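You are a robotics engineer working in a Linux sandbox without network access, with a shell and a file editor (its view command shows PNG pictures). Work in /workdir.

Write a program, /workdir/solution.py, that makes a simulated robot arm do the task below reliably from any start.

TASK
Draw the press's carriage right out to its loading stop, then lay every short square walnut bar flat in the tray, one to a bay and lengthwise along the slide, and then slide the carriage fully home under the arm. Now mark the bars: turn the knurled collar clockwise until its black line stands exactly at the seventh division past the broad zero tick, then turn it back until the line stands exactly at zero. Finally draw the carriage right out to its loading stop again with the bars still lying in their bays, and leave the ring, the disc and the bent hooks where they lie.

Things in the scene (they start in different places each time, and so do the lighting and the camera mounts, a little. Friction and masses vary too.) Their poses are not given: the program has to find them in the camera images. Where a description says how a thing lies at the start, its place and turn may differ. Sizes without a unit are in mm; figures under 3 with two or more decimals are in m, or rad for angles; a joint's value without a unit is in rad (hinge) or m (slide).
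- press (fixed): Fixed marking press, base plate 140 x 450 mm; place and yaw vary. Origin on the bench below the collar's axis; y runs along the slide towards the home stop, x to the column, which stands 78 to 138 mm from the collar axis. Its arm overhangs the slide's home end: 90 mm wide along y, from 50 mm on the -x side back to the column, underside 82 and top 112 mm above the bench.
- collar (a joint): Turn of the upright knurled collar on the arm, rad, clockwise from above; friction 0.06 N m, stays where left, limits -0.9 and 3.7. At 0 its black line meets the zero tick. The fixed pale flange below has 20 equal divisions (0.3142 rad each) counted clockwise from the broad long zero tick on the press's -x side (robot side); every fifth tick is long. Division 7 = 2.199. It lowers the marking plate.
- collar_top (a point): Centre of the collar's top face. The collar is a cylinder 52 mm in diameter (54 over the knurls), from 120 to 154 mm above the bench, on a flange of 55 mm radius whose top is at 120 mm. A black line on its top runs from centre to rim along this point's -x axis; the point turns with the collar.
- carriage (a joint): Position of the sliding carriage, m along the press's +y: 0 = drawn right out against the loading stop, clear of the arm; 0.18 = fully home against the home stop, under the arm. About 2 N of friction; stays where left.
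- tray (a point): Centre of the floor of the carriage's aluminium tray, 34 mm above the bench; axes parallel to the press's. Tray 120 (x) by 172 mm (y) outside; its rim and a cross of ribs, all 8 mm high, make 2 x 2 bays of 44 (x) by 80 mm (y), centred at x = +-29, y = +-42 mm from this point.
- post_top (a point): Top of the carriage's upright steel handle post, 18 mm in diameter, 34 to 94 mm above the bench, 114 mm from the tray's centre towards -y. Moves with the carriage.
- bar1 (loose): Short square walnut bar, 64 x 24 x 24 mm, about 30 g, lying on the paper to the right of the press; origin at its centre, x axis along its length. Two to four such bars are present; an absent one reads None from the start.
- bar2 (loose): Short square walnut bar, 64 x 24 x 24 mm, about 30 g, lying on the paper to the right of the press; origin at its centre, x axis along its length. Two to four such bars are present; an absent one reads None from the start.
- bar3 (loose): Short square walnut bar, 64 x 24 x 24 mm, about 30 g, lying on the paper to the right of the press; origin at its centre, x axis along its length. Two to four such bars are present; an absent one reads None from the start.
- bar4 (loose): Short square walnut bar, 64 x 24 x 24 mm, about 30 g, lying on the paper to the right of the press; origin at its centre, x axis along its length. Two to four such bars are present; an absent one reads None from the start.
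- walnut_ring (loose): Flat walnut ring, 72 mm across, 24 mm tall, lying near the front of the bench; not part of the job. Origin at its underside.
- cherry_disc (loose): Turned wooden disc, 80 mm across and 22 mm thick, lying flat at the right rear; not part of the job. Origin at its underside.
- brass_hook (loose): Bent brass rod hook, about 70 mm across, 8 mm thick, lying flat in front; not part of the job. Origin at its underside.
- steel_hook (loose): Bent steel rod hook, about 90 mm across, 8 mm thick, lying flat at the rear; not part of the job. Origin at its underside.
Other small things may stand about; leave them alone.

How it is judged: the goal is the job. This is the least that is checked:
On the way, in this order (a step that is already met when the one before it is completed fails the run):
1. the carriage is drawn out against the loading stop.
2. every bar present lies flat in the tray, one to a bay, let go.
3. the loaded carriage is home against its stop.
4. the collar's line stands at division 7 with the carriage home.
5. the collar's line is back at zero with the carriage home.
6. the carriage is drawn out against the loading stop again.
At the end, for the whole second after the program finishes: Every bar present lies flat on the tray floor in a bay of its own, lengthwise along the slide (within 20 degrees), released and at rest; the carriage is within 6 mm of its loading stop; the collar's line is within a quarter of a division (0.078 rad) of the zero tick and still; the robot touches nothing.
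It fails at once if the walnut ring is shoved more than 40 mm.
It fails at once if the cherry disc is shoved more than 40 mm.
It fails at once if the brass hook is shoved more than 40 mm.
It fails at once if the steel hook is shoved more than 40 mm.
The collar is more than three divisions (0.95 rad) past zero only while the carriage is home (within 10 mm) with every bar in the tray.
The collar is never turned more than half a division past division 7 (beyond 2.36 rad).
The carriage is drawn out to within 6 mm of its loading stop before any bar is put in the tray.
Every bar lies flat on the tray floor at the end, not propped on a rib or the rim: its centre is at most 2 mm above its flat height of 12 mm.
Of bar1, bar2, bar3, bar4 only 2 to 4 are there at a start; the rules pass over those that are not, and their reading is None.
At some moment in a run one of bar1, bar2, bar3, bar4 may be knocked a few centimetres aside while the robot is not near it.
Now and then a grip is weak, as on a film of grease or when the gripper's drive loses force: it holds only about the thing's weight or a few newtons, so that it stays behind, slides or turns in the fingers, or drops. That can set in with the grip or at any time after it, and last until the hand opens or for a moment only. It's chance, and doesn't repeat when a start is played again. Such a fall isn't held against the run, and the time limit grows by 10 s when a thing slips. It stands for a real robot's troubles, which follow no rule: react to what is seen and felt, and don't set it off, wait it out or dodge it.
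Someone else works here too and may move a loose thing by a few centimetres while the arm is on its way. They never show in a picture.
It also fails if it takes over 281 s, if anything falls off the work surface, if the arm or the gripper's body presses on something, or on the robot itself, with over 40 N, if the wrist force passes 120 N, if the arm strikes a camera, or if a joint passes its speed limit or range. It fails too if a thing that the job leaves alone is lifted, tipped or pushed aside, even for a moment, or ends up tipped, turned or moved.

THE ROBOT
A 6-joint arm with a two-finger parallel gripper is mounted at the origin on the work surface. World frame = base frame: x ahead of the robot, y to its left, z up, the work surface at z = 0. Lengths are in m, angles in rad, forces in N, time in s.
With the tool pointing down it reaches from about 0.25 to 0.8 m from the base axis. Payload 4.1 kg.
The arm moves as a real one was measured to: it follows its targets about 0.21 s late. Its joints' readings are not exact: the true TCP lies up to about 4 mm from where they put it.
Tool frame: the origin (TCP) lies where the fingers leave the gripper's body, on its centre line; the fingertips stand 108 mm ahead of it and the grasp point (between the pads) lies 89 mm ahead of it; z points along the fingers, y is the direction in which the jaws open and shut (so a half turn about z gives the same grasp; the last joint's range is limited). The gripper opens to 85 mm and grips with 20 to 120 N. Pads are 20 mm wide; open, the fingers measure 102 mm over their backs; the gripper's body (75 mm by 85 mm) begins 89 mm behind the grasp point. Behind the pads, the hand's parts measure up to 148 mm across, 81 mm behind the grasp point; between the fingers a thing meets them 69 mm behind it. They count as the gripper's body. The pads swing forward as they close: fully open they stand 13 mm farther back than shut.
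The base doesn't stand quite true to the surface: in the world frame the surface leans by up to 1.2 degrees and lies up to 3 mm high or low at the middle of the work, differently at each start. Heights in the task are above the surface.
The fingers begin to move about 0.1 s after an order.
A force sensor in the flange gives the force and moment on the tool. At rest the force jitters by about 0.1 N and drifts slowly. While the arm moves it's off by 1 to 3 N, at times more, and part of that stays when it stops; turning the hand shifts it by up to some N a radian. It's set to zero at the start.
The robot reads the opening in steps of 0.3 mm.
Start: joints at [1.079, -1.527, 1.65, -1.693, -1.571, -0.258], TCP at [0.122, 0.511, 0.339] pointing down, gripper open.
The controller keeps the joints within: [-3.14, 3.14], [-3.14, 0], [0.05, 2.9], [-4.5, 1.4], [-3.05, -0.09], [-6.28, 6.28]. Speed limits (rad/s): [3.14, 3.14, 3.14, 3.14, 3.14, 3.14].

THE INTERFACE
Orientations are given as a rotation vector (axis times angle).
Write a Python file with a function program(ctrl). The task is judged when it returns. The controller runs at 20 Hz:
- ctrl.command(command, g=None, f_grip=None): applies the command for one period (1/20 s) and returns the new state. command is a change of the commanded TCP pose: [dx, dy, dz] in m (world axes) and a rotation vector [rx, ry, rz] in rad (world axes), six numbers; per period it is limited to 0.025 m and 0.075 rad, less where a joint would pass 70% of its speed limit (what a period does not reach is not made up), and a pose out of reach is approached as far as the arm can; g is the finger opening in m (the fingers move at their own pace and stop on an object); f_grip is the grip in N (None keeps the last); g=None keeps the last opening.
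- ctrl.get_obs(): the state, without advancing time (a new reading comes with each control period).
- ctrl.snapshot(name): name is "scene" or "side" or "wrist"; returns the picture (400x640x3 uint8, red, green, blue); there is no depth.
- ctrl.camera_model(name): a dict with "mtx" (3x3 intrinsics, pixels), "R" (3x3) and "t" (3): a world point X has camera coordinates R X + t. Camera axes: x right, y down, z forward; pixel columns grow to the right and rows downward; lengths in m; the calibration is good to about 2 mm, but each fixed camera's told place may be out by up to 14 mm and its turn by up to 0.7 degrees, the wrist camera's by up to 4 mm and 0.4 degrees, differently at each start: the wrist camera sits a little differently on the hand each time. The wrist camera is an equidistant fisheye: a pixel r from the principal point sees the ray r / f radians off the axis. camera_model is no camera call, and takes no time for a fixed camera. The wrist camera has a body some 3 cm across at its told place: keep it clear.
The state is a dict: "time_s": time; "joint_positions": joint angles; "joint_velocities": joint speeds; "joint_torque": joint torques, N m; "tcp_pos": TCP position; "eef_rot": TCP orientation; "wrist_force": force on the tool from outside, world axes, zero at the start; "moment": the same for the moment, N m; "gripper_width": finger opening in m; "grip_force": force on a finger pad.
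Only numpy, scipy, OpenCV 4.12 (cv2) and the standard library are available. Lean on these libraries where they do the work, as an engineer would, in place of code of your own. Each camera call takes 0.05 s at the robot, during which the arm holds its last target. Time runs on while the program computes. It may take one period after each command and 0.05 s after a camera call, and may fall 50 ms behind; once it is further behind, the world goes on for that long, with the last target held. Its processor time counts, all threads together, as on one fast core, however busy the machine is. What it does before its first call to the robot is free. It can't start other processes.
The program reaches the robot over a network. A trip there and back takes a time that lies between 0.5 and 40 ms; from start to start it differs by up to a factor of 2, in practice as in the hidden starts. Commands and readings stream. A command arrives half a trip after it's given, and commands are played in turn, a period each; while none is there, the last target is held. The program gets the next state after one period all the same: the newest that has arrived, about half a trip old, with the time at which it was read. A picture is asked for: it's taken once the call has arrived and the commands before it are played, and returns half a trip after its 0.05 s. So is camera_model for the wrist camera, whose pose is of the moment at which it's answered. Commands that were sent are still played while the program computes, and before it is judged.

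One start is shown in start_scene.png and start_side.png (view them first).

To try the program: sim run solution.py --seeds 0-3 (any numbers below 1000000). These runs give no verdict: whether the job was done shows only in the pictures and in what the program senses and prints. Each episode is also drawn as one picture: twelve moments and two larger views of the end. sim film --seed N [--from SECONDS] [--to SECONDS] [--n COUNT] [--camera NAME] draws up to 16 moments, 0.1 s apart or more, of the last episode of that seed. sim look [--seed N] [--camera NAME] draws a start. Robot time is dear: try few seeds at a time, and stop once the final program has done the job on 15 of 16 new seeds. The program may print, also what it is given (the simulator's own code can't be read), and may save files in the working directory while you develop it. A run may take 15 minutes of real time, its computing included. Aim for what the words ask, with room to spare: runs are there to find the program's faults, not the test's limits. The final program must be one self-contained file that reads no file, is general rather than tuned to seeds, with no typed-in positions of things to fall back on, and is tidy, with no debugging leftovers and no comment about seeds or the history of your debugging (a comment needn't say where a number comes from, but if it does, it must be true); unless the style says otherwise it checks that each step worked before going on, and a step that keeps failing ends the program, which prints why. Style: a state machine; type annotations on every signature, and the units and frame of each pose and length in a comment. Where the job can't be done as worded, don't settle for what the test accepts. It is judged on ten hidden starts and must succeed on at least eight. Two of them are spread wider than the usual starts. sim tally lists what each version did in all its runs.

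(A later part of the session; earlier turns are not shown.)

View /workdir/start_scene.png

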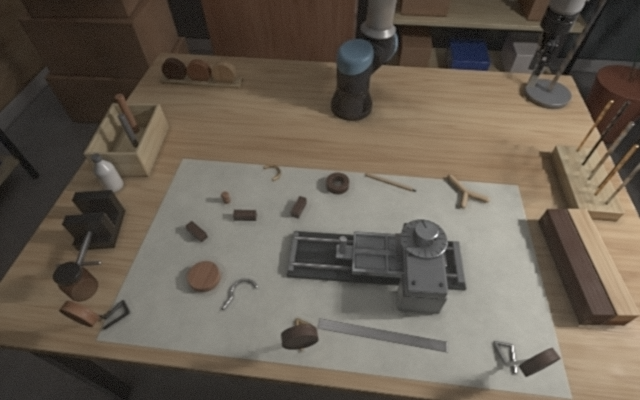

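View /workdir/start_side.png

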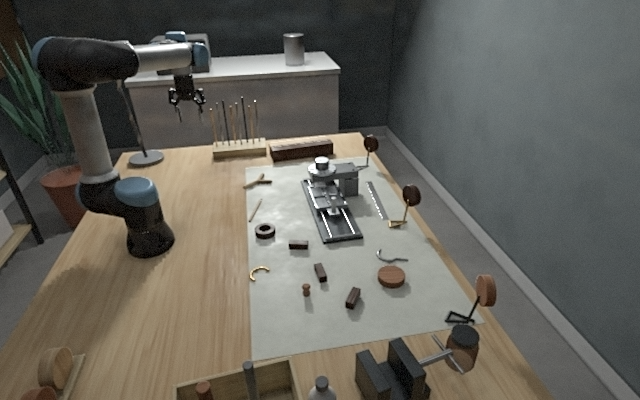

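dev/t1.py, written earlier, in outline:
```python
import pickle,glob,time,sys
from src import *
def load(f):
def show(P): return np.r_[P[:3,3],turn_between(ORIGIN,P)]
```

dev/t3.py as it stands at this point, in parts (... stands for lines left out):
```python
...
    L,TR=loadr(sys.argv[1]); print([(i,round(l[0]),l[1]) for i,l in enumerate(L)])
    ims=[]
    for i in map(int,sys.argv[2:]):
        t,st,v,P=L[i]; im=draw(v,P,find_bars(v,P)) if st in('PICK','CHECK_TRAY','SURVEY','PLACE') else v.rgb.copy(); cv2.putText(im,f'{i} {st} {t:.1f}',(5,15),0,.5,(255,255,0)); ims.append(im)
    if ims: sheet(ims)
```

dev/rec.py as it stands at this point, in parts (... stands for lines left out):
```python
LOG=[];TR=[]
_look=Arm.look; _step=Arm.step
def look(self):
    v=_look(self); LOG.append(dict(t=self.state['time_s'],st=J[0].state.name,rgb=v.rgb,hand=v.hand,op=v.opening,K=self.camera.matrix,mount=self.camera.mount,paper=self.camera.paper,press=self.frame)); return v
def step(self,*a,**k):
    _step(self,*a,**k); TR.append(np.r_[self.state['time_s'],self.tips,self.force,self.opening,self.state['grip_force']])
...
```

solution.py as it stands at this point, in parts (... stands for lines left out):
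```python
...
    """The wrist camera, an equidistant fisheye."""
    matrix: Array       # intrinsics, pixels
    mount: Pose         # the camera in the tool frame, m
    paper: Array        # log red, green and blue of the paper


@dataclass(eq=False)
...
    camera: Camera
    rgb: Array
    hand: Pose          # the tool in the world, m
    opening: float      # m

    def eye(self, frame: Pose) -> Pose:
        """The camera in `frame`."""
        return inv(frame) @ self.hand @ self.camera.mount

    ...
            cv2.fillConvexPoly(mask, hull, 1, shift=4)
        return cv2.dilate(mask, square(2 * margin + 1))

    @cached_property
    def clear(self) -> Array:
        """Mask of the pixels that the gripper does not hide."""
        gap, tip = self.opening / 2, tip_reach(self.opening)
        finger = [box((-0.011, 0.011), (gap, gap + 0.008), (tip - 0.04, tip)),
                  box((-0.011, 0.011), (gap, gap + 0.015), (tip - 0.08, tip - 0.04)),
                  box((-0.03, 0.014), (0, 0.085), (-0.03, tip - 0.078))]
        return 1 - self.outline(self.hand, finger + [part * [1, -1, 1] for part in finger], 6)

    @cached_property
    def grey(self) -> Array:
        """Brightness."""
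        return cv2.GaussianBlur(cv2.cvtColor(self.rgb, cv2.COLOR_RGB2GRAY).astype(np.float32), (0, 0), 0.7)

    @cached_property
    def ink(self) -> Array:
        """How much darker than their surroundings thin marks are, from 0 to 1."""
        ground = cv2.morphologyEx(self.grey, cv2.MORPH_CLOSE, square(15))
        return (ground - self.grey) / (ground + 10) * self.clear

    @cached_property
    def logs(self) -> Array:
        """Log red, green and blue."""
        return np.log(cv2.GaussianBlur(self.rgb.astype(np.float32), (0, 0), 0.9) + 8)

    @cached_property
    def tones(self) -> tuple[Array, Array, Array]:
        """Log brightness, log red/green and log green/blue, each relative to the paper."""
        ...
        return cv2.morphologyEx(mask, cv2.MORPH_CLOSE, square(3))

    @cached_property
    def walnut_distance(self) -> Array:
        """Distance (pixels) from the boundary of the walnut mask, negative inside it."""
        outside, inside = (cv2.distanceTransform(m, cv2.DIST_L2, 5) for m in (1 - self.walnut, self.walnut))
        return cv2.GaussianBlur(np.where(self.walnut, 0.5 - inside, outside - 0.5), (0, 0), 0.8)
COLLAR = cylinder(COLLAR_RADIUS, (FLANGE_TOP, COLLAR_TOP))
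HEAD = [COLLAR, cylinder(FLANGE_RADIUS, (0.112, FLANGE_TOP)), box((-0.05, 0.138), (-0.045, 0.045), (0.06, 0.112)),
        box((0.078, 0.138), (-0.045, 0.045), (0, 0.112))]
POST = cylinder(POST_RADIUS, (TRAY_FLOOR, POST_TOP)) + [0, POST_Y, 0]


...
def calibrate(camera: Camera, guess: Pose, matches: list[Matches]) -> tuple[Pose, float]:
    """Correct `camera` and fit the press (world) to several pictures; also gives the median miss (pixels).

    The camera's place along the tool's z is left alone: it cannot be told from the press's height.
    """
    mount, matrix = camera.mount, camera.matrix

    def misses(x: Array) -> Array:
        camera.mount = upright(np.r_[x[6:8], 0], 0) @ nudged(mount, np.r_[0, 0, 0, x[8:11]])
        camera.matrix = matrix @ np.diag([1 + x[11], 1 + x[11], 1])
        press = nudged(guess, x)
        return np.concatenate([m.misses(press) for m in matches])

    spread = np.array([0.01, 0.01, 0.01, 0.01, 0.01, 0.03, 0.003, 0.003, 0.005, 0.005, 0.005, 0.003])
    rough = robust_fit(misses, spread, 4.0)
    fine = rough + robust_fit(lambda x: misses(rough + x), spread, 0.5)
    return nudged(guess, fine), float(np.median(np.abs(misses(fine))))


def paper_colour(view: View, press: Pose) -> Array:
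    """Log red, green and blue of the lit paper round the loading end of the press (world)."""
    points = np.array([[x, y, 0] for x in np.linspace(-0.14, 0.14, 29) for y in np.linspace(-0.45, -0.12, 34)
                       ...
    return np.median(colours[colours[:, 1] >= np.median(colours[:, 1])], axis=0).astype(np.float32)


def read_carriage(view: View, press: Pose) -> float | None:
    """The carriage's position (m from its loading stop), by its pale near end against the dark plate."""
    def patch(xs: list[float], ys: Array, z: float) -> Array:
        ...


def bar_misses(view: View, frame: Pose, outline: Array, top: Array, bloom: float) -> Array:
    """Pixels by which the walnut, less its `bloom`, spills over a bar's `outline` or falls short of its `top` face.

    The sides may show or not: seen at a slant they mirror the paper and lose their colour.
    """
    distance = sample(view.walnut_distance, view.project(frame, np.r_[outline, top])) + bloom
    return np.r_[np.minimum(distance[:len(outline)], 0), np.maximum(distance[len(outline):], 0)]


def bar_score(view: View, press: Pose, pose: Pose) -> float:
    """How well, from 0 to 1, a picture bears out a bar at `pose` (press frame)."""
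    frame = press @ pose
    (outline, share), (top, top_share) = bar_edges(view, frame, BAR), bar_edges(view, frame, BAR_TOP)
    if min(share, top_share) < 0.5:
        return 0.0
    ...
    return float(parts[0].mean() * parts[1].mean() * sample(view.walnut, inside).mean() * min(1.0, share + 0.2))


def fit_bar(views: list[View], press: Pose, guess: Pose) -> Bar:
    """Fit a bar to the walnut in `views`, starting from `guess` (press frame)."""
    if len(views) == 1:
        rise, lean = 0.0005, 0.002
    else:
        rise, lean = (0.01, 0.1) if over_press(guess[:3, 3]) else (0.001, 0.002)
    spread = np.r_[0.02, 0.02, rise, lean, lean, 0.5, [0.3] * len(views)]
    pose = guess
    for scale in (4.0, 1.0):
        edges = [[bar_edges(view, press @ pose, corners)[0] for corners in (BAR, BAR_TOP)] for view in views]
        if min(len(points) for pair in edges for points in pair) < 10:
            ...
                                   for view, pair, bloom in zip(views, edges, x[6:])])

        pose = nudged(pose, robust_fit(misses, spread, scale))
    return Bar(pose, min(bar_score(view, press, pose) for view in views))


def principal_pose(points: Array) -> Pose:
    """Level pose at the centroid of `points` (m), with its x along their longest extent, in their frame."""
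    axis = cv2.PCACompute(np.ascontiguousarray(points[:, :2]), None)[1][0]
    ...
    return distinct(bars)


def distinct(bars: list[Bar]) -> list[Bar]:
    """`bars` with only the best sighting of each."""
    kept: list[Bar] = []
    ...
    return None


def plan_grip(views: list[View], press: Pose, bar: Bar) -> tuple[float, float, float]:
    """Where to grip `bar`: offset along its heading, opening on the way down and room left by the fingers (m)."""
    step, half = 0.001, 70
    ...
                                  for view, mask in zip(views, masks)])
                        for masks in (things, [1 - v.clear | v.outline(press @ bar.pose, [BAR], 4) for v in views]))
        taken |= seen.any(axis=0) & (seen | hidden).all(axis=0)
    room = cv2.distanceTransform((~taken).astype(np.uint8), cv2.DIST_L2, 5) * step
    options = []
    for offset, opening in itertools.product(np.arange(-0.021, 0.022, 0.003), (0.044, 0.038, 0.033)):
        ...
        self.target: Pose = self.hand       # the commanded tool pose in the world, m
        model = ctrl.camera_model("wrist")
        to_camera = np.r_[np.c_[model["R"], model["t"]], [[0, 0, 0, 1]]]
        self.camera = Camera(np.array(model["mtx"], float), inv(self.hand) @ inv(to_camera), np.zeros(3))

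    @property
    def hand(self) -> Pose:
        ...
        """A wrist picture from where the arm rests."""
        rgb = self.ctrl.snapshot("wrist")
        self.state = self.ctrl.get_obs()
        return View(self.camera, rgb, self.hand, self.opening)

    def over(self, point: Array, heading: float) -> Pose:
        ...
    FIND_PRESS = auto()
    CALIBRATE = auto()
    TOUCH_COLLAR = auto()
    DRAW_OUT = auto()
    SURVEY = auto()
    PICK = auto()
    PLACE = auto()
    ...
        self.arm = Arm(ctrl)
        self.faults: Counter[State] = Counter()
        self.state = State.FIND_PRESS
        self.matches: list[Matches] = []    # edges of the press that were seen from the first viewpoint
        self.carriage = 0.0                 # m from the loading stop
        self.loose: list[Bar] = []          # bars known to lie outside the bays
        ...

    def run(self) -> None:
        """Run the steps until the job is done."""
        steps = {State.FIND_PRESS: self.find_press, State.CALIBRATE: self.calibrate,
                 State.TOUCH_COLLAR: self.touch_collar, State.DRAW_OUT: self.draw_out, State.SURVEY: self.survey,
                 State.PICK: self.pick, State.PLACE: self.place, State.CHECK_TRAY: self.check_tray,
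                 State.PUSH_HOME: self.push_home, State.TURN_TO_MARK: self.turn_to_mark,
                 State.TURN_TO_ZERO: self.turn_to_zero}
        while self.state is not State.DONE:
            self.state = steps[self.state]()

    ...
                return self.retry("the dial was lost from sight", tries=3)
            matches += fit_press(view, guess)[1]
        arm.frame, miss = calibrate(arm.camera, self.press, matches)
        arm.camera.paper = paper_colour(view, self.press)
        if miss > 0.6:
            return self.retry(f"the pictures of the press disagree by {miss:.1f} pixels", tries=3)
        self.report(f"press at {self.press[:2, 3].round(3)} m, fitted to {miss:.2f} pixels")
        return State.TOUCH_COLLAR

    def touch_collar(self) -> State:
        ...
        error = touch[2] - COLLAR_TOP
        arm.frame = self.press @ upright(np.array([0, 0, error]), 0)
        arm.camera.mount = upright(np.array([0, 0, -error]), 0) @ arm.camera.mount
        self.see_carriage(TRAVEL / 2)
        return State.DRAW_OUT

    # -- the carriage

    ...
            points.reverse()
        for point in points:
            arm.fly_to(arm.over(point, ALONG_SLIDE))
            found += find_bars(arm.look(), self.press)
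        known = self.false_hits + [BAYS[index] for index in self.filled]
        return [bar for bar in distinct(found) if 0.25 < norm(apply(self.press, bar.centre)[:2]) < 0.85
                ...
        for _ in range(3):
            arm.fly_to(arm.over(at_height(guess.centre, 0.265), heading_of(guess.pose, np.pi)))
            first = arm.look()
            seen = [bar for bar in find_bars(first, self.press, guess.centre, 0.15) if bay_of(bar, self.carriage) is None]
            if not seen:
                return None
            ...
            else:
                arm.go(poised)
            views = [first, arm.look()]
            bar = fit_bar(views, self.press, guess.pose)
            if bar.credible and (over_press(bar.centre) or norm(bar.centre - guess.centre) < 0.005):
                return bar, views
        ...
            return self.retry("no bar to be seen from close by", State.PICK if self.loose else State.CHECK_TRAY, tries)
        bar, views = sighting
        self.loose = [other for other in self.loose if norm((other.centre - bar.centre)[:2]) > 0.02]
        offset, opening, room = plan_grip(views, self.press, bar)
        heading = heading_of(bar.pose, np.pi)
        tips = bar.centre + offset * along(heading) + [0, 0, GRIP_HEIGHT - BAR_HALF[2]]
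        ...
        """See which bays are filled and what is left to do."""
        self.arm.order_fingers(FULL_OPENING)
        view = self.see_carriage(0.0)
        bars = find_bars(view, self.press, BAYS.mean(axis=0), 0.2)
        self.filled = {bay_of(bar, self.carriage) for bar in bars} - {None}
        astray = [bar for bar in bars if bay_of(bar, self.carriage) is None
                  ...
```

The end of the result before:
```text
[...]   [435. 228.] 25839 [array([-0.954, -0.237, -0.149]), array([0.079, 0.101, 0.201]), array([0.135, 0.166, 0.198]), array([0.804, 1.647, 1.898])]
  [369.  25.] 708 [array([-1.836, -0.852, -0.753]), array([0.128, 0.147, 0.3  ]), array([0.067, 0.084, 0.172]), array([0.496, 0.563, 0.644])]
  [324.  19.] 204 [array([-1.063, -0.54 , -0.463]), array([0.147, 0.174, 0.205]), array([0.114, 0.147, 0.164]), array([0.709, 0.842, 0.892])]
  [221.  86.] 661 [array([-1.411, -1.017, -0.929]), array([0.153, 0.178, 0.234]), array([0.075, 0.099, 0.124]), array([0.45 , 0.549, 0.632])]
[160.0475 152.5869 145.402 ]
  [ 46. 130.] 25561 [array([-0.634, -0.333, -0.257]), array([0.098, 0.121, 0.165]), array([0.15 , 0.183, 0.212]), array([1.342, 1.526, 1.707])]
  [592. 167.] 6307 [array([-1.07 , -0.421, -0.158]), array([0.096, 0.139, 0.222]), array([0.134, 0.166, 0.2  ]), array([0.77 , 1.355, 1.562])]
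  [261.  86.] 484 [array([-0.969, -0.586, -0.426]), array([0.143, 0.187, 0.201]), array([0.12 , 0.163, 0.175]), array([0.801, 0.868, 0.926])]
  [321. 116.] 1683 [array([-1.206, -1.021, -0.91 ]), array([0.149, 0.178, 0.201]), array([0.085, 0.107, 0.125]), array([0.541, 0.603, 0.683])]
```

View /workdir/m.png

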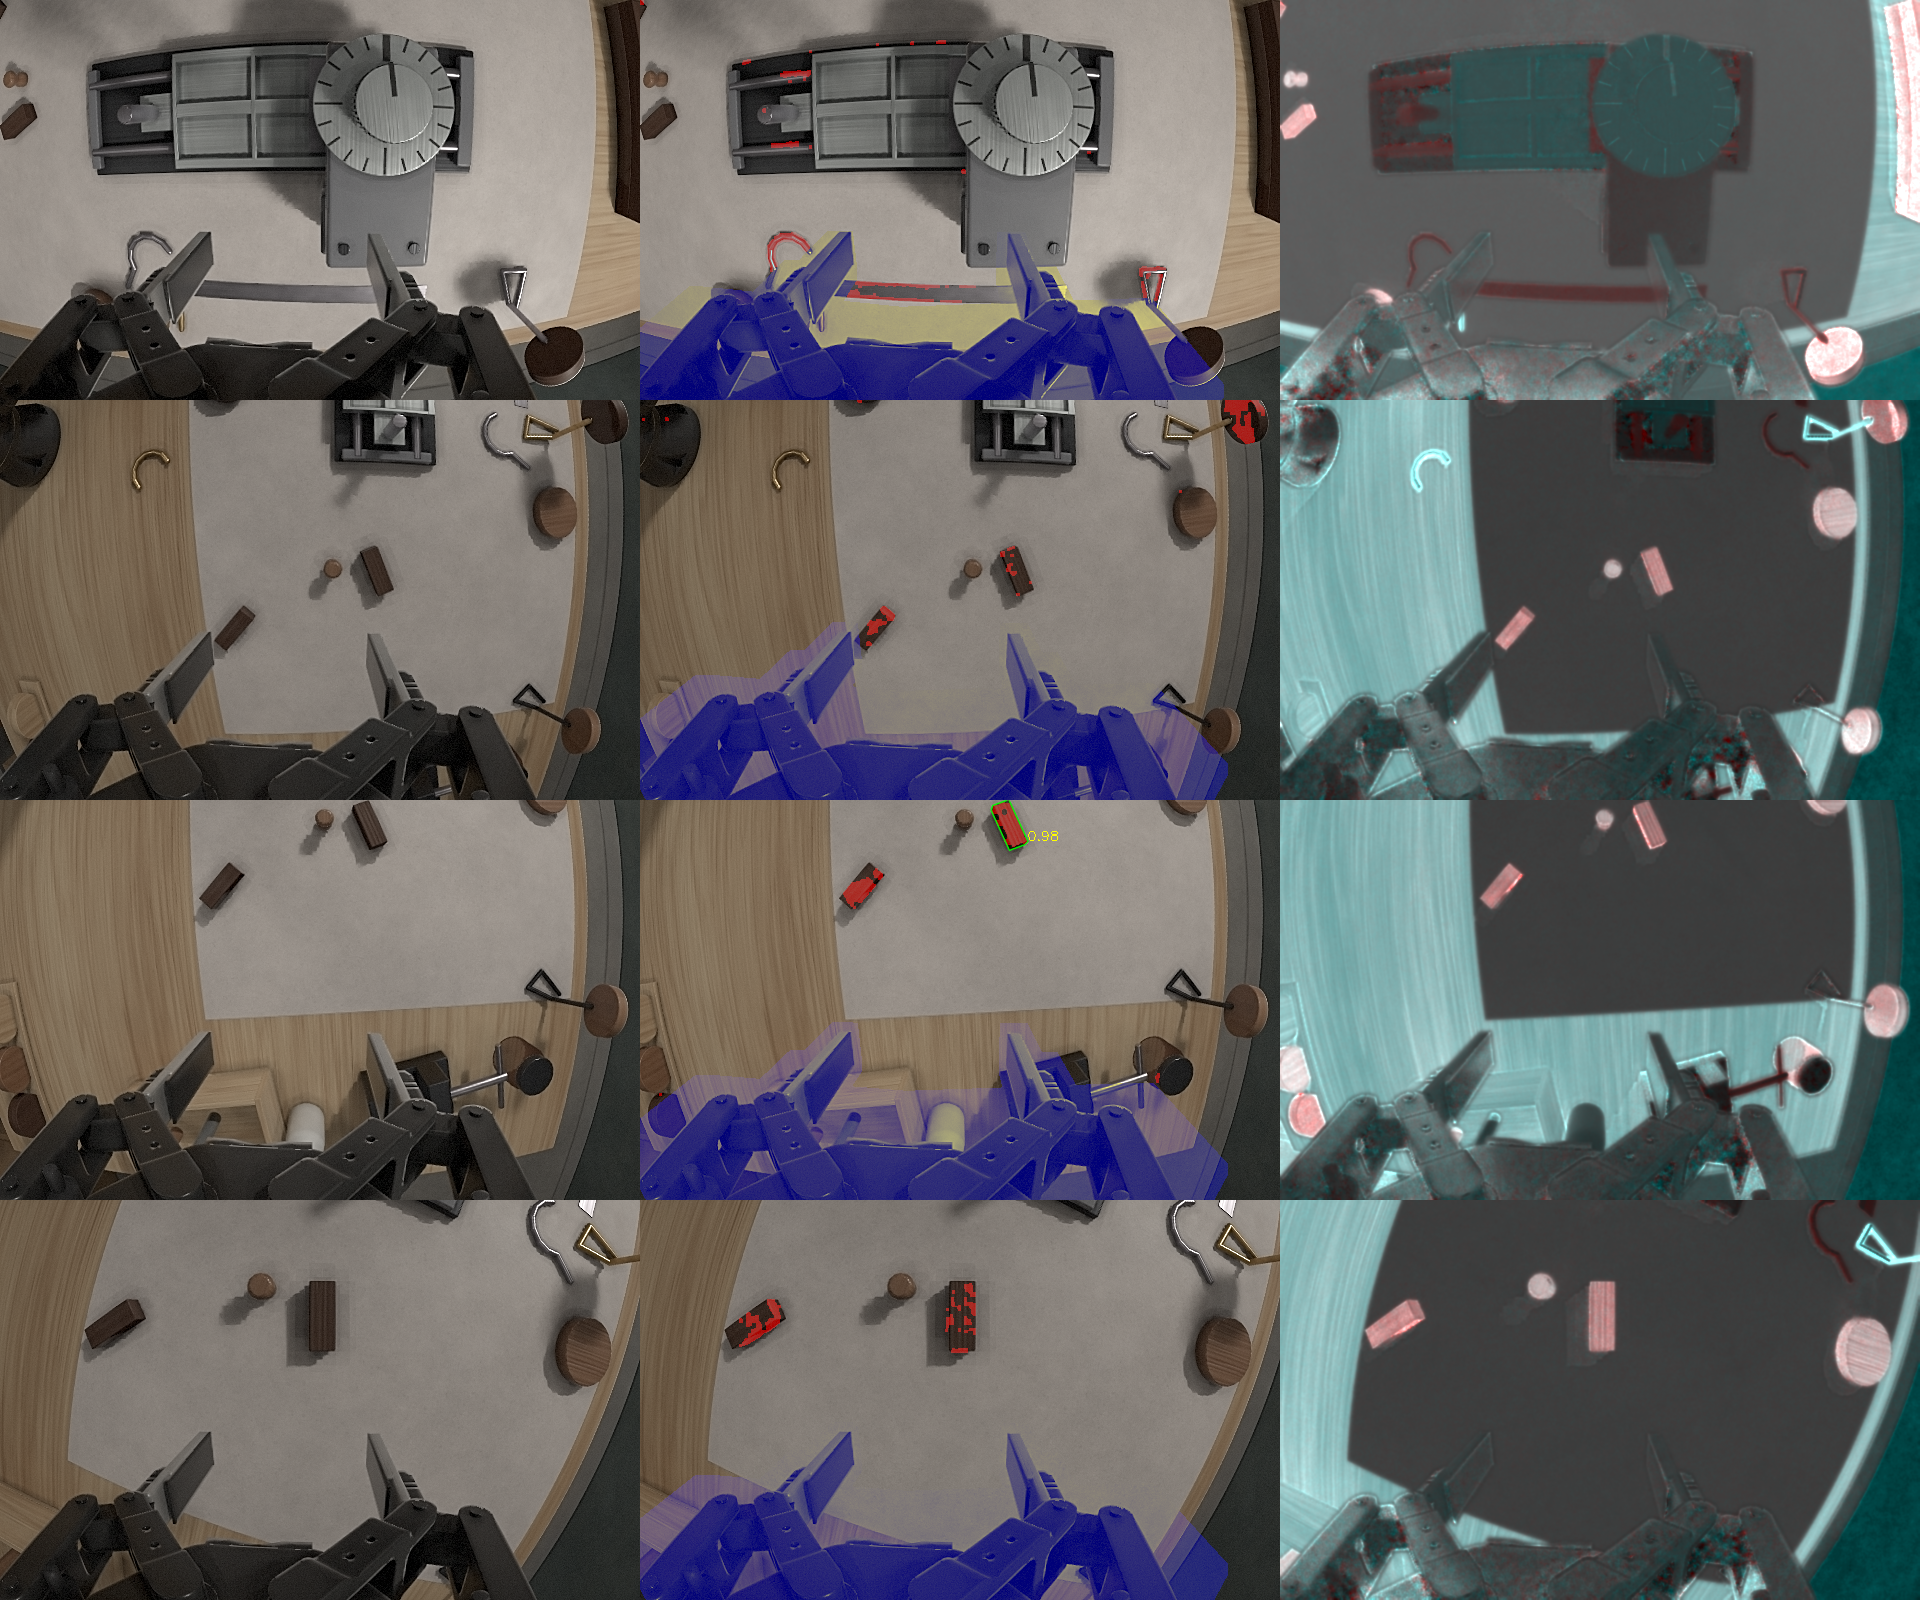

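```bash
cd /workdir; cat > dev/t5.py <<'E'
from t3 import *
import src
for f in ['data/r_18049256.pkl','data/r_18653819.pkl','data/r_18551662.pkl','data/r_18635284.pkl']:
    L,TR=loadr(f); cam0=L[0][2].camera; P0=L[4][3]; cam=Camera(L[4][2].camera.matrix,L[4][2].camera.mount,0)
    V=[View(cam,l[2].rgb,l[2].hand,l[2].opening) for l in L]
    M=[]
    for v in V[:4]: M+=fit_press(v,P0)[1]
    far=[match_plate(V[i],P0,4) for i in (4,5)]
    print(f,'resid',[(np.median(m.misses(P0)).round(2),np.std(m.misses(P0)).round(2),len(m.points)) for m in M+far].__repr__().replace('np.float64',''))
    mount,K=cam.mount,cam.matrix
    for name,MM,ex in (('base',M,[0,0,0,0]),('far',M+far,[0,0,0,0]),('pp',M+far,[3,3,0,0]),('plate',M+far,[0,0,.005,1]),('all',M+far,[3,3,.005,1])):
        def mis(x):
            cam.mount=upright(np.r_[x[6:8],0],0)@nudged(mount,np.r_[0,0,0,x[8:11]]); cam.matrix=K@np.diag([1+x[11],1+x[11],1]); cam.matrix[:2,2]+=x[12:14]
            P=nudged(P0,x); o=[]
            for m in MM:
                if len(m.points) and m.points[0,2]<.05: o.append(Matches(m.view,m.points+np.outer(m.points[:,2]>0,[0,0,x[14]]),m.pixels,m.normals).misses(P)+x[15])
                else: o.append(m.misses(P))
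            return np.concatenate(o)
        x=robust_fit(mis,np.r_[0.01,0.01,0.01,0.01,0.01,0.03,0.003,0.003,0.005,0.005,0.005,0.003,np.array(ex)+1e-9],.5)
        r=mis(x); P=nudged(P0,x); print(f'{name:6}',round(np.sum(np.log1p((r/.5)**2))),'post shift',((apply(inv(P0)@P,np.array([0,-.294,.08]))-[0,-.294,.08])*1e3).round(1),show(P)[3:],turn_between(cam0.mount,cam.mount),round(cam.matrix[0,0],1),x[12:])
        cam.mount,cam.matrix=mount,K
E
OMP_NUM_THREADS=1 python3 dev/t5.py
```

```text
data/r_18049256.pkl resid [((-0.17), (0.23), 136), ((0.02), (0.29), 81), ((-0.19), (0.36), 111), ((0.26), (0.43), 66), ((0.17), (0.28), 136), ((0.28), (0.25), 35), ((0.05), (0.27), 136), ((0.07), (0.28), 69), ((0.0), (0.64), 63), ((0.0), (0.78), 48)]
base   212 post shift [-0.   0.  -0.2] [0.0029 0.0143 0.1103] [-0.0023  0.0012  0.0105] 352.7 [-0. -0.  0. -0.]
far    270 post shift [-0.5  0.   0.3] [0.0013 0.0146 0.1081] [-0.0021  0.0008  0.0124] 352.4 [ 0. -0. -0. -0.]
pp     268 post shift [-0.5  0.   0.6] [0.0015 0.0145 0.1081] [-0.0021  0.0034  0.0126] 352.2 [-0.01   -0.9444 -0.     -0.    ]
plate  228 post shift [-0.6 -0.5  2.7] [-0.0079  0.0146  0.1082] [-0.0018  0.0023  0.0126] 353.6 [ 0.     -0.     -0.0025 -0.0911]
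all    227 post shift [-0.6 -0.5  2.6] [-0.0082  0.0146  0.1082] [-0.0008  0.0009  0.0126] 353.8 [-0.3289  0.5557 -0.0026 -0.0999]
data/r_18653819.pkl resid [((-0.19), (0.23), 129), ((0.31), (0.29), 41), ((-0.12), (0.36), 113), ((0.41), (0.34), 70), ((0.19), (0.41), 138), ((0.3), (0.36), 31), ((0.09), (0.35), 136), ((0.17), (0.46), 69), ((0.0), (0.89), 59), ((-0.25), (0.99), 61)]
base   274 post shift [-0.   0.1 -0.2] [ 0.0307 -0.0041 -0.0486] [0.0036 0.0021 0.0048] 352.8 [-0. -0.  0. -0.]
far    384 post shift [-0.6  0.2 -0.3] [ 0.0326 -0.0025 -0.0507] [0.0026 0.0016 0.0067] 352.1 [-0. -0. -0. -0.]
pp     381 post shift [-0.7  0.2  0.2] [ 0.0324 -0.003  -0.051 ] [0.0044 0.0058 0.0073] 351.7 [-0.6681 -1.5417 -0.     -0.    ]
plate  245 post shift [-0.4 -0.6  4.4] [ 0.015  -0.001  -0.0498] [0.0012 0.002  0.0063] 353.1 [-0.    -0.    -0.001 -0.666]
all    242 post shift [-0.4 -0.7  4.2] [ 0.0143 -0.0009 -0.0497] [ 0.0028 -0.0009  0.0064] 353.5 [-0.5709  1.1079 -0.001  -0.6818]
data/r_18551662.pkl resid [((-0.26), (0.26), 103), ((0.56), (0.2), 21), ((-0.06), (0.28), 111), ((0.21), (0.35), 71), ((0.2), (0.36), 137), ((0.29), (0.34), 34), ((0.11), (0.31), 136), ((0.04), (0.4), 68), ((0.0), (0.74), 63), ((-0.06), (0.87), 62)]
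base   237 post shift [-0.   0.1 -1.4] [ 0.0102  0.0126 -0.0266] [0.0009 0.0051 0.0096] 355.1 [ 0. -0. -0. -0.]
far    333 post shift [-0.3  0.1 -2.3] [ 0.0125  0.014  -0.0278] [-0.0004  0.0055  0.0106] 355.2 [ 0.  0. -0. -0.]
pp     331 post shift [-0.4  0.1 -2.4] [ 0.0119  0.0139 -0.0278] [0.0024 0.0026 0.0111] 355.4 [-1.038   1.0176 -0.     -0.    ]
plate  244 post shift [-0.4 -0.5  2.3] [-0.003   0.014  -0.0278] [-0.0012  0.0054  0.0108] 355.5 [-0.      0.      0.0006 -0.7586]
all    235 post shift [-0.4 -0.6  2.1] [-0.0044  0.014  -0.0279] [ 0.0028 -0.0004  0.0113] 355.9 [-1.4101  2.1144  0.0004 -0.7516]
data/r_18635284.pkl resid [((-0.16), (0.23), 130), ((0.15), (0.3), 52), ((-0.11), (0.33), 111), ((0.28), (0.26), 75), ((0.22), (0.36), 138), ((0.38), (0.18), 35), ((0.12), (0.34), 137), ((0.06), (0.39), 69), ((0.0), (0.73), 65), ((0.25), (0.89), 64)]
base   226 post shift [ 0.   0.1 -0.1] [ 0.0124  0.0115 -0.0809] [-0.0008  0.0013  0.0098] 352.5 [ 0.  0. -0. -0.]
far    322 post shift [-0.5  0.1  0.2] [ 0.0137  0.0128 -0.0832] [-0.0011  0.0004  0.0118] 351.6 [ 0.  0. -0. -0.]
pp     322 post shift [-0.5  0.1  0.1] [ 0.0136  0.0129 -0.0831] [-0.0017 -0.0008  0.0117] 351.7 [ 0.2096  0.4524 -0.     -0.    ]
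plate  235 post shift [-0.5 -0.4  2.5] [ 0.0033  0.0134 -0.0827] [-0.0026  0.0015  0.0114] 352.9 [ 0.      0.     -0.0003 -0.5236]
all    227 post shift [-0.4 -0.5  2. ] [ 0.0018  0.0137 -0.0824] [-0.0015 -0.0044  0.0113] 353.7 [-0.4421  2.2099 -0.0003 -0.551 ]
```

```bash
cd /workdir; cat > dev/ed.py <<'E'
s=open('/workdir/dev/src.py').read()
def R(a,b):
    global s
    assert s.count(a)==1,(s.count(a),a); s=s.replace(a,b)
def B(a,b,new):
    global s
    i=s.index(a); j=s.index(b,i); s=s[:i]+new+s[j:]
def save(): open('/workdir/dev/src.py','w').write(s)
E
cat > dev/e1.py <<'E'
from ed import *
R('''    paper: Array        # log red, green and blue of the paper
''','''    paper: Array        # how it sees the paper: log red, green and blue
    metal: Array        # the same for the tray
''')
R("inv(to_camera), np.zeros(3))","inv(to_camera),\n                             np.zeros(3), np.zeros(3))")
R('''    opening: float      # m

    def eye''','''    opening: float      # m
    press: Pose         # the press in the world, m, as far as it was known

    def eye''')
R("self.hand, self.opening)","self.hand, self.opening, self.frame)")
B("    @cached_property\n    def walnut(","    @cached_property\n    def walnut_distance",'''    @cached_property
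    def wood(self) -> Array:
        """Mask of wooden things: warmer in colour than the paper or the press, or darker and redder than the bench."""
        light, red, yellow = self.tones
        metal = -np.diff(self.camera.metal - self.camera.paper) @ [1, 0.5]
        least = np.where(self.outline(self.press, SLIDE + HEAD, 0), 0.05 + max(metal, 0.0), 0.042)
        warm = cv2.morphologyEx((red + 0.5 * yellow > least) * self.clear, cv2.MORPH_OPEN, square(3))
        wide = cv2.morphologyEx(warm, cv2.MORPH_OPEN, square(45))
        _, labels, stats, _ = cv2.connectedComponentsWithStats(warm)
        large = [index for index in np.flatnonzero(stats[:, cv2.CC_STAT_AREA] > 12000) if index]
        bench = np.isin(labels, large)
        if np.any(bench & (wide > 0)):
            hue, bare = np.arctan2(yellow, red), bench & (wide > 0)
            unlike = (np.median(hue[bare]) - hue) / 0.25 + (np.median(light[bare]) - light) / 1.2
            warm[bench & (unlike < 1)] = 0
        return cv2.morphologyEx(cv2.morphologyEx(warm, cv2.MORPH_OPEN, square(3)), cv2.MORPH_CLOSE, square(3))

''')
import ed
ed.s=ed.s.replace('walnut_distance','wood_distance').replace('.walnut','.wood').replace('the walnut mask','the wood mask').replace('which the walnut,','which the wood,').replace('to the walnut in','to the wood in')
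R('''POST = cyl''','''SLIDE = [box((-PLATE_HALF_X, PLATE_HALF_X), (y, y + 0.09), (0, RIM_TOP)) for y in PLATE_Y[0] + 0.09 * np.arange(5)]
POST = cyl''')
B("def paper_colour","def read_carriage",'''def lit_colour(view: View, points: Array) -> Array:
    """Log red, green and blue of the brighter half of `points` (m, press frame)."""
    pixels = view.project(view.press, points)
    pixels = pixels[sample(view.clear, pixels) > 0.99]
    colours = np.array([sample(channel, pixels) for channel in cv2.split(view.logs)]).T
    return np.median(colours[colours[:, 1] >= np.median(colours[:, 1])], axis=0).astype(np.float32)


def learn_colours(view: View, carriage: float) -> None:
    """Note the colours of the paper beside the slide and of the empty tray, with the carriage at `carriage` (m)."""
    view.camera.paper = lit_colour(view, np.array([[side * x, y, 0] for side in (1, -1)
                                                   for x in np.linspace(0.09, 0.13, 9)
                                                   for y in np.linspace(-0.36, -0.1, 27)]))
    view.camera.metal = lit_colour(view, np.array([[x, TRAY_Y[0] + carriage + y, TRAY_FLOOR]
                                                   for x in np.linspace(-0.05, 0.05, 21)
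                                                   for y in np.linspace(0.005, 0.03, 6)]))


''')
R("        arm.camera.paper = paper_colour(view, self.press)\n","")
R('''    The camera's place along the tool's z is left alone: it cannot be told from the press's height.
''','''    The camera's place along the tool's z is left alone: it cannot be told from the press's height.
    Blur and bevels make dark things look a little wider or narrower, which is fitted as well.
''')
R('''        return np.concatenate([m.misses(press) for m in matches])

    spread = np.array([0.01, 0.01, 0.01, 0.01, 0.01, 0.03, 0.003, 0.003, 0.005, 0.005, 0.005, 0.003])
''','''        return np.concatenate([m.misses(press) + np.where(m.points[:, 2] > RIM_TOP, x[13 + i], x[12])
                               for i, m in enumerate(matches)])

    spread = np.r_[0.01, 0.01, 0.01, 0.01, 0.01, 0.03, 0.003, 0.003, 0.005, 0.005, 0.005, 0.003,
                   np.ones(1 + len(matches))]
''')
R('''        self.report(f"press at {self.press[:2, 3].round(3)} m, fitted to {miss:.2f} pixels")
''','''        self.matches = matches
''')
R('''        self.see_carriage(TRAVEL / 2)
        return State.DRAW_OUT
''','''        return State.FIND_CARRIAGE

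    def find_carriage(self) -> State:
        """Look down on the slide, which shows the carriage and sharpens the fit of the press's turn and lean."""
        arm = self.arm
        view = self.see_carriage(0.0)
        arm.frame, miss = calibrate(arm.camera, self.press, self.matches + [match_plate(view, self.press, 4)])
        print('cal2',self.press[:3,3],turn_between(ORIGIN,self.press)) #DBG
        learn_colours(self.see_carriage(0.0), self.carriage)
        print('colours',np.diff(arm.camera.paper),np.diff(arm.camera.metal)) #DBG
        self.report(f"press at {self.press[:2, 3].round(3)} m, fitted to {miss:.2f} pixels")
        return State.DRAW_OUT
''')
R("    DRAW_OUT = auto()\n","    FIND_CARRIAGE = auto()\n    DRAW_OUT = auto()\n")
B("        steps = {State","        while self.state",'''        steps = {State.FIND_PRESS: self.find_press, State.CALIBRATE: self.calibrate,
                 State.TOUCH_COLLAR: self.touch_collar, State.FIND_CARRIAGE: self.find_carriage,
                 State.DRAW_OUT: self.draw_out, State.SURVEY: self.survey, State.PICK: self.pick,
                 State.PLACE: self.place, State.CHECK_TRAY: self.check_tray, State.PUSH_HOME: self.push_home,
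                 State.TURN_TO_MARK: self.turn_to_mark, State.TURN_TO_ZERO: self.turn_to_zero}
''')
R("# edges of the press that were seen from the first viewpoint","# edges of the press as seen so far")
B("def principal_pose","def distinct",'''def likely_places(points: Array, count: int) -> list[Pose]:
    """The `count` level poses at which a bar best stands out from a patch of `points` (m), in their frame."""
    step, reach = 0.002, 24
    corner = points.min(axis=0) - [reach * step, reach * step, 0]
    cells = np.round((points - corner)[:, 1::-1] / step).astype(int)
    patch = np.zeros(cells.max(axis=0) + reach + 1, np.float32)
    patch[tuple(cells.T)] = 1
    patch = cv2.morphologyEx(patch, cv2.MORPH_CLOSE, square(2))
    grid = np.mgrid[-reach:reach + 1, -reach:reach + 1][::-1].transpose(1, 2, 0) * step
    yaws, scores = np.linspace(0, np.pi, 18, endpoint=False), []
    for yaw in yaws:
        beyond = np.max(np.abs(grid @ upright(np.zeros(3), yaw)[:2, :2]) - BAR_HALF[:2], axis=2)
        inside, around = beyond < 0, (beyond > 0.003) & (beyond < 0.009)
        scores.append(cv2.filter2D(patch, -1, inside / inside.sum() - 0.7 * around / around.sum()))
    best, turn = np.max(scores, axis=0), np.argmax(scores, axis=0)
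    places = []
    for _ in range(count):
        _, score, _, (column, row) = cv2.minMaxLoc(best)
        if score > 0.45:
            places.append(upright(corner + [column * step, row * step, 0], yaws[turn[row, column]]))
            cv2.circle(best, (column, row), 9, 0, -1)
    return places


def find_bars(view: View, near: Array | None = None, within: float = 0.0) -> list[Bar]:
    """The bars in a picture, or only those `within` (m) of `near` (m, press frame)."""
    press, bars = view.press, []
    _, labels, stats, centroids = cv2.connectedComponentsWithStats(view.wood)
    for index in 1 + np.flatnonzero(stats[1:, cv2.CC_STAT_AREA] > 150):
        on_tray = view.on_plane(press, centroids[[index]], TRAY_FLOOR + BAR_HALF[2])[0]
        height = on_tray[2] if over_press(on_tray) else BAR_HALF[2]
        centre = view.on_plane(press, centroids[[index]], height)[0]
        if norm(centre[:2] - view.eye(press)[:2, 3]) > 0.42 or near is not None and norm((centre - near)[:2]) > within:
            continue
        one_bar = cv2.contourArea(cv2.convexHull(view.project(press, BAR + centre).astype(np.float32)))
        size = stats[index, cv2.CC_STAT_AREA] / one_bar
        if not 0.35 < size < 5:
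            continue
        points = view.on_plane(press, np.argwhere(labels == index)[:, ::-1], height)
        hull = cv2.convexHull((1000 * points[:, :2]).astype(np.float32))
        radius = cv2.minEnclosingCircle(hull)[1]        # mm
        if radius > 110 or cv2.contourArea(hull) > 0.75 * np.pi * radius ** 2:
            continue                                    # too long, or round like the ring and the disc
        fits = [fit_bar([view], place) for place in likely_places(points, 1 if size < 1.2 else 3)]
        bars += [bar for bar in fits if bar.credible]
    return distinct(bars)


''')
R("def bar_score(view: View, press: Pose, pose: Pose)","def bar_score(view: View, pose: Pose)")
R("    frame = press @ pose\n    (outline","    frame = view.press @ pose\n    (outline")
R("def fit_bar(views: list[View], press: Pose, guess: Pose)","def fit_bar(views: list[View], guess: Pose)")
R("    pose = guess\n    for scale","    press, pose = views[0].press, guess\n    for scale")
R("bar_score(view, press, pose) for","bar_score(view, pose) for")
R("find_bars(arm.look(), self.press)","find_bars(arm.look())")
R("find_bars(first, self.press,","find_bars(first,")
R("find_bars(view, self.press,","find_bars(view,")
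R("fit_bar(views, self.press,","fit_bar(views,")
R("plan_grip(views, self.press, bar)","plan_grip(views, bar)")
B("def plan_grip","    room = cv2",'''def plan_grip(views: list[View], bar: Bar) -> tuple[float, float, float]:
    """Where to grip `bar`: offset along its heading, opening on the way down and room left by the fingers (m)."""
    step, half, press = 0.001, 70, views[0].press
    level = press @ upright(bar.centre, heading_of(bar.pose, np.pi))
    hidden = [1 - view.clear | view.outline(press @ bar.pose, [BAR], 3) for view in views]
    things = [view.wood * (1 - mask) | view.outline(press, [POST], 0) for view, mask in zip(views, hidden)]
    taken = np.zeros((2 * half + 1, 2 * half + 1), bool)
    for height in (0.0, 0.01, 0.02, 0.03):      # m above the bar's centre
        seen, unseen = (np.array([view.top_view(mask, level, height, half, step) > 0
                                  for view, mask in zip(views, masks)]) for masks in (things, hidden))
        taken |= seen.any(axis=0) & (seen | unseen).all(axis=0)
''')
save()
E
cd dev; python3 e1.py; cd ..
sed -i 's/paper=self.camera.paper,/paper=self.camera.paper,metal=self.camera.metal,/' dev/rec.py
sed -i 's/v.walnut/v.wood/' dev/t1.py
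cat > dev/t3.py <<'E'
from t1 import *
def loadr(f):
    L,TR=pickle.load(open(f,'rb'))
    L=[(d['t'],d['st'],View(Camera(d['K'],d['mount'],None,None),d['rgb'],d['hand'],d['op'],d['press']),d['press']) for d in L]
    v=L[4][2]; learn_colours(v,read_carriage(v,v.press))
    for l in L: l[2].camera.paper,l[2].camera.metal=v.camera.paper,v.camera.metal
    return L,TR
def sheet(ims,n=3,f='m.png'):
    while len(ims)%n: ims.append(0*ims[0])
    cv2.imwrite(f,np.vstack([np.hstack(ims[i:i+n]) for i in range(0,len(ims),n)])[...,::-1])
def pic(L,i):
    t,st,v,P=L[i]; im=draw(v,P,find_bars(v)) if st in('PICK','CHECK_TRAY','SURVEY') else v.rgb.copy(); cv2.putText(im,f'{i} {st} {t:.1f}',(5,15),0,.5,(255,255,0)); return im
if __name__=='__main__':
    L,TR=loadr(sys.argv[1]); print([(i,round(l[0]),l[1]) for i,l in enumerate(L)])
    if sys.argv[2:]: sheet([pic(L,int(i)) for i in sys.argv[2:]])
E
cat > dev/t6.py <<'E'
from t3 import *
ims=[]
for f in sys.argv[1:]:
    L,_=loadr(f); c=L[0][2].camera; print(f,np.diff(c.paper),np.diff(c.metal)); T=[]
    for i,(t,st,v,P) in enumerate(L[:40]):
        if st in('PICK','CHECK_TRAY','SURVEY'):
            t0=time.time(); B=find_bars(v); T.append(time.time()-t0); print(' ',i,st[0],[(int(b.centre[0]*1e3),int(b.centre[1]*1e3),round(b.score,2)) for b in B])
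    print(np.mean(T),max(T))
    k=[i for i,l in enumerate(L) if l[1]=='SURVEY']; j=[i for i,l in enumerate(L) if l[1]=='CHECK_TRAY']
    ims+=[pic(L,k[1]),pic(L,k[2]),pic(L,j[-1])]
sheet(ims)
E
OMP_NUM_THREADS=1 python3 dev/t6.py data/r_*
```

View /workdir/m.png

```text
data/r_18049256.pkl [-0.0204 -0.0316] [ 0.0083 -0.0287]
  6 S []
  7 S [(86, -559, 1.0), (-58, -602, 1.0), (-226, -768, 0.81)]
  8 S [(-58, -602, 1.0), (-226, -769, 1.0), (-95, -801, 1.0), (85, -558, 0.92)]
  9 P [(-97, -803, 1.0), (87, -559, 1.0)]
  10 P [(87, -560, 1.0), (-59, -604, 0.95)]
  12 C [(29, -137, 0.76)]
  13 P [(-59, -602, 1.0), (-95, -800, 0.97), (159, -941, 0.82), (-41, -996, 0.78)]
  14 P [(-59, -602, 1.0)]
  16 C [(-29, -137, 0.76), (29, -137, 0.76)]
  17 P [(-264, -708, 1.0), (-94, -799, 0.92)]
  18 P [(-263, -710, 1.0), (-94, -801, 0.83)]
  20 C [(28, -222, 1.0), (-29, -137, 0.76)]
  21 P [(-263, -709, 1.0)]
  22 P [(-261, -711, 1.0)]
  24 C [(28, -222, 1.0), (-29, -222, 1.0)]
  37 C [(29, -222, 1.0), (-29, -222, 1.0), (-29, -136, 0.73)]
0.42229534685611725 0.7733108997344971
data/r_18551662.pkl [-0.0303 -0.0788] [-0.0134 -0.0216]
  6 S [(-258, -236, 1.0), (67, -380, 0.8)]
  7 S [(-258, -236, 1.0), (-177, -458, 1.0)]
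  8 S [(-179, -457, 1.0), (144, -743, 0.81), (148, -764, 0.78)]
  9 P [(-257, -236, 1.0)]
  10 P [(-257, -235, 1.0), (37, -343, 0.65)]
  12 C [(28, -139, 1.0), (-304, -18, 0.76)]
  13 P [(-177, -457, 1.0), (-83, -756, 0.78)]
  14 P [(-178, -458, 1.0)]
  16 C [(-29, -138, 1.0), (28, -139, 1.0), (-304, -19, 0.76)]
  17 S [(-30, -139, 1.0), (27, -138, 1.0), (66, -381, 0.77)]
  18 S []
  19 S [(148, -764, 0.83)]
  20 C [(28, -139, 1.0), (-29, -138, 1.0)]
  33 C [(28, -138, 1.0), (-29, -138, 1.0), (-304, -18, 0.76)]
0.33577840668814524 0.780144453048706
data/r_18635284.pkl [-0.0353 -0.0675] [-0.0038 -0.0204]
  6 S [(-147, -449, 1.0), (105, -528, 0.83)]
  7 S [(-148, -447, 1.0), (23, -514, 1.0), (13, -609, 1.0), (-117, -626, 1.0)]
  8 S [(13, -608, 1.0), (-118, -624, 1.0), (263, -872, 0.81)]
  9 P [(-147, -447, 1.0), (-115, -626, 0.87), (-48, -604, 0.76)]
  10 P [(-147, -447, 1.0)]
  12 C [(28, -139, 1.0)]
  13 P [(24, -514, 1.0), (13, -610, 1.0), (-176, -326, 0.78)]
  14 P [(23, -513, 1.0)]
  16 C [(-28, -139, 1.0), (28, -139, 1.0)]
  17 P [(-118, -625, 1.0), (13, -608, 0.88)]
  18 P [(14, -609, 1.0), (-118, -626, 0.94)]
  20 C [(-28, -139, 1.0), (28, -139, 1.0), (29, -223, 1.0)]
  21 P [(-116, -624, 1.0)]
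  22 P [(-117, -625, 1.0), (-174, -328, 0.83)]
  24 C [(-28, -139, 1.0), (28, -139, 1.0), (-28, -223, 1.0), (29, -223, 1.0)]
  38 C [(-28, -138, 1.0), (28, -139, 1.0), (-28, -223, 1.0), (28, -223, 1.0)]
0.38823865354061127 0.6528759002685547
data/r_18653819.pkl [-0.0437 -0.0448] [ 0.0104 -0.026 ]
  6 S []
  7 S [(-14, -480, 1.0), (-216, -563, 1.0)]
  8 S [(-15, -477, 1.0), (-218, -559, 1.0), (273, -408, 0.75)]
  9 S [(-14, -477, 1.0), (-215, -560, 1.0)]
  10 S [(-220, -562, 1.0), (-16, -479, 0.94)]
  11 S []
  12 S [(-197, -200, 0.81), (244, -237, 0.76)]
  13 S []
  14 P [(-219, -563, 1.0)]
  15 C [(378, -231, 0.77)]
  16 S []
  17 S [(-14, -480, 1.0), (-216, -563, 1.0)]
  18 S [(-15, -477, 1.0), (-218, -559, 1.0), (222, -810, 0.79), (273, -408, 0.76)]
  19 S [(-14, -477, 1.0), (-215, -560, 1.0)]
  20 S [(-16, -480, 1.0), (-220, -562, 1.0)]
  21 S []
  22 S [(244, -237, 0.76)]
  23 S []
  24 P [(-214, -560, 1.0)]
  25 C [(378, -231, 0.77)]
  26 S []
  27 S [(5, -517, 1.0), (-216, -563, 1.0)]
  28 S [(5, -515, 1.0), (-218, -559, 1.0), (273, -408, 0.76)]
  29 S [(6, -515, 1.0), (-215, -560, 1.0)]
  30 S [(3, -517, 1.0), (-220, -562, 1.0)]
  31 S []
  32 S []
  33 S []
  34 C []
  35 S []
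  36 S [(5, -517, 1.0), (-216, -563, 0.91)]
  37 S [(5, -515, 1.0), (-218, -559, 1.0), (273, -408, 0.76)]
  38 S [(6, -515, 1.0), (-215, -560, 1.0)]
  39 S [(3, -517, 1.0), (-220, -562, 1.0)]
0.3020155289593865 0.5479350090026855
```

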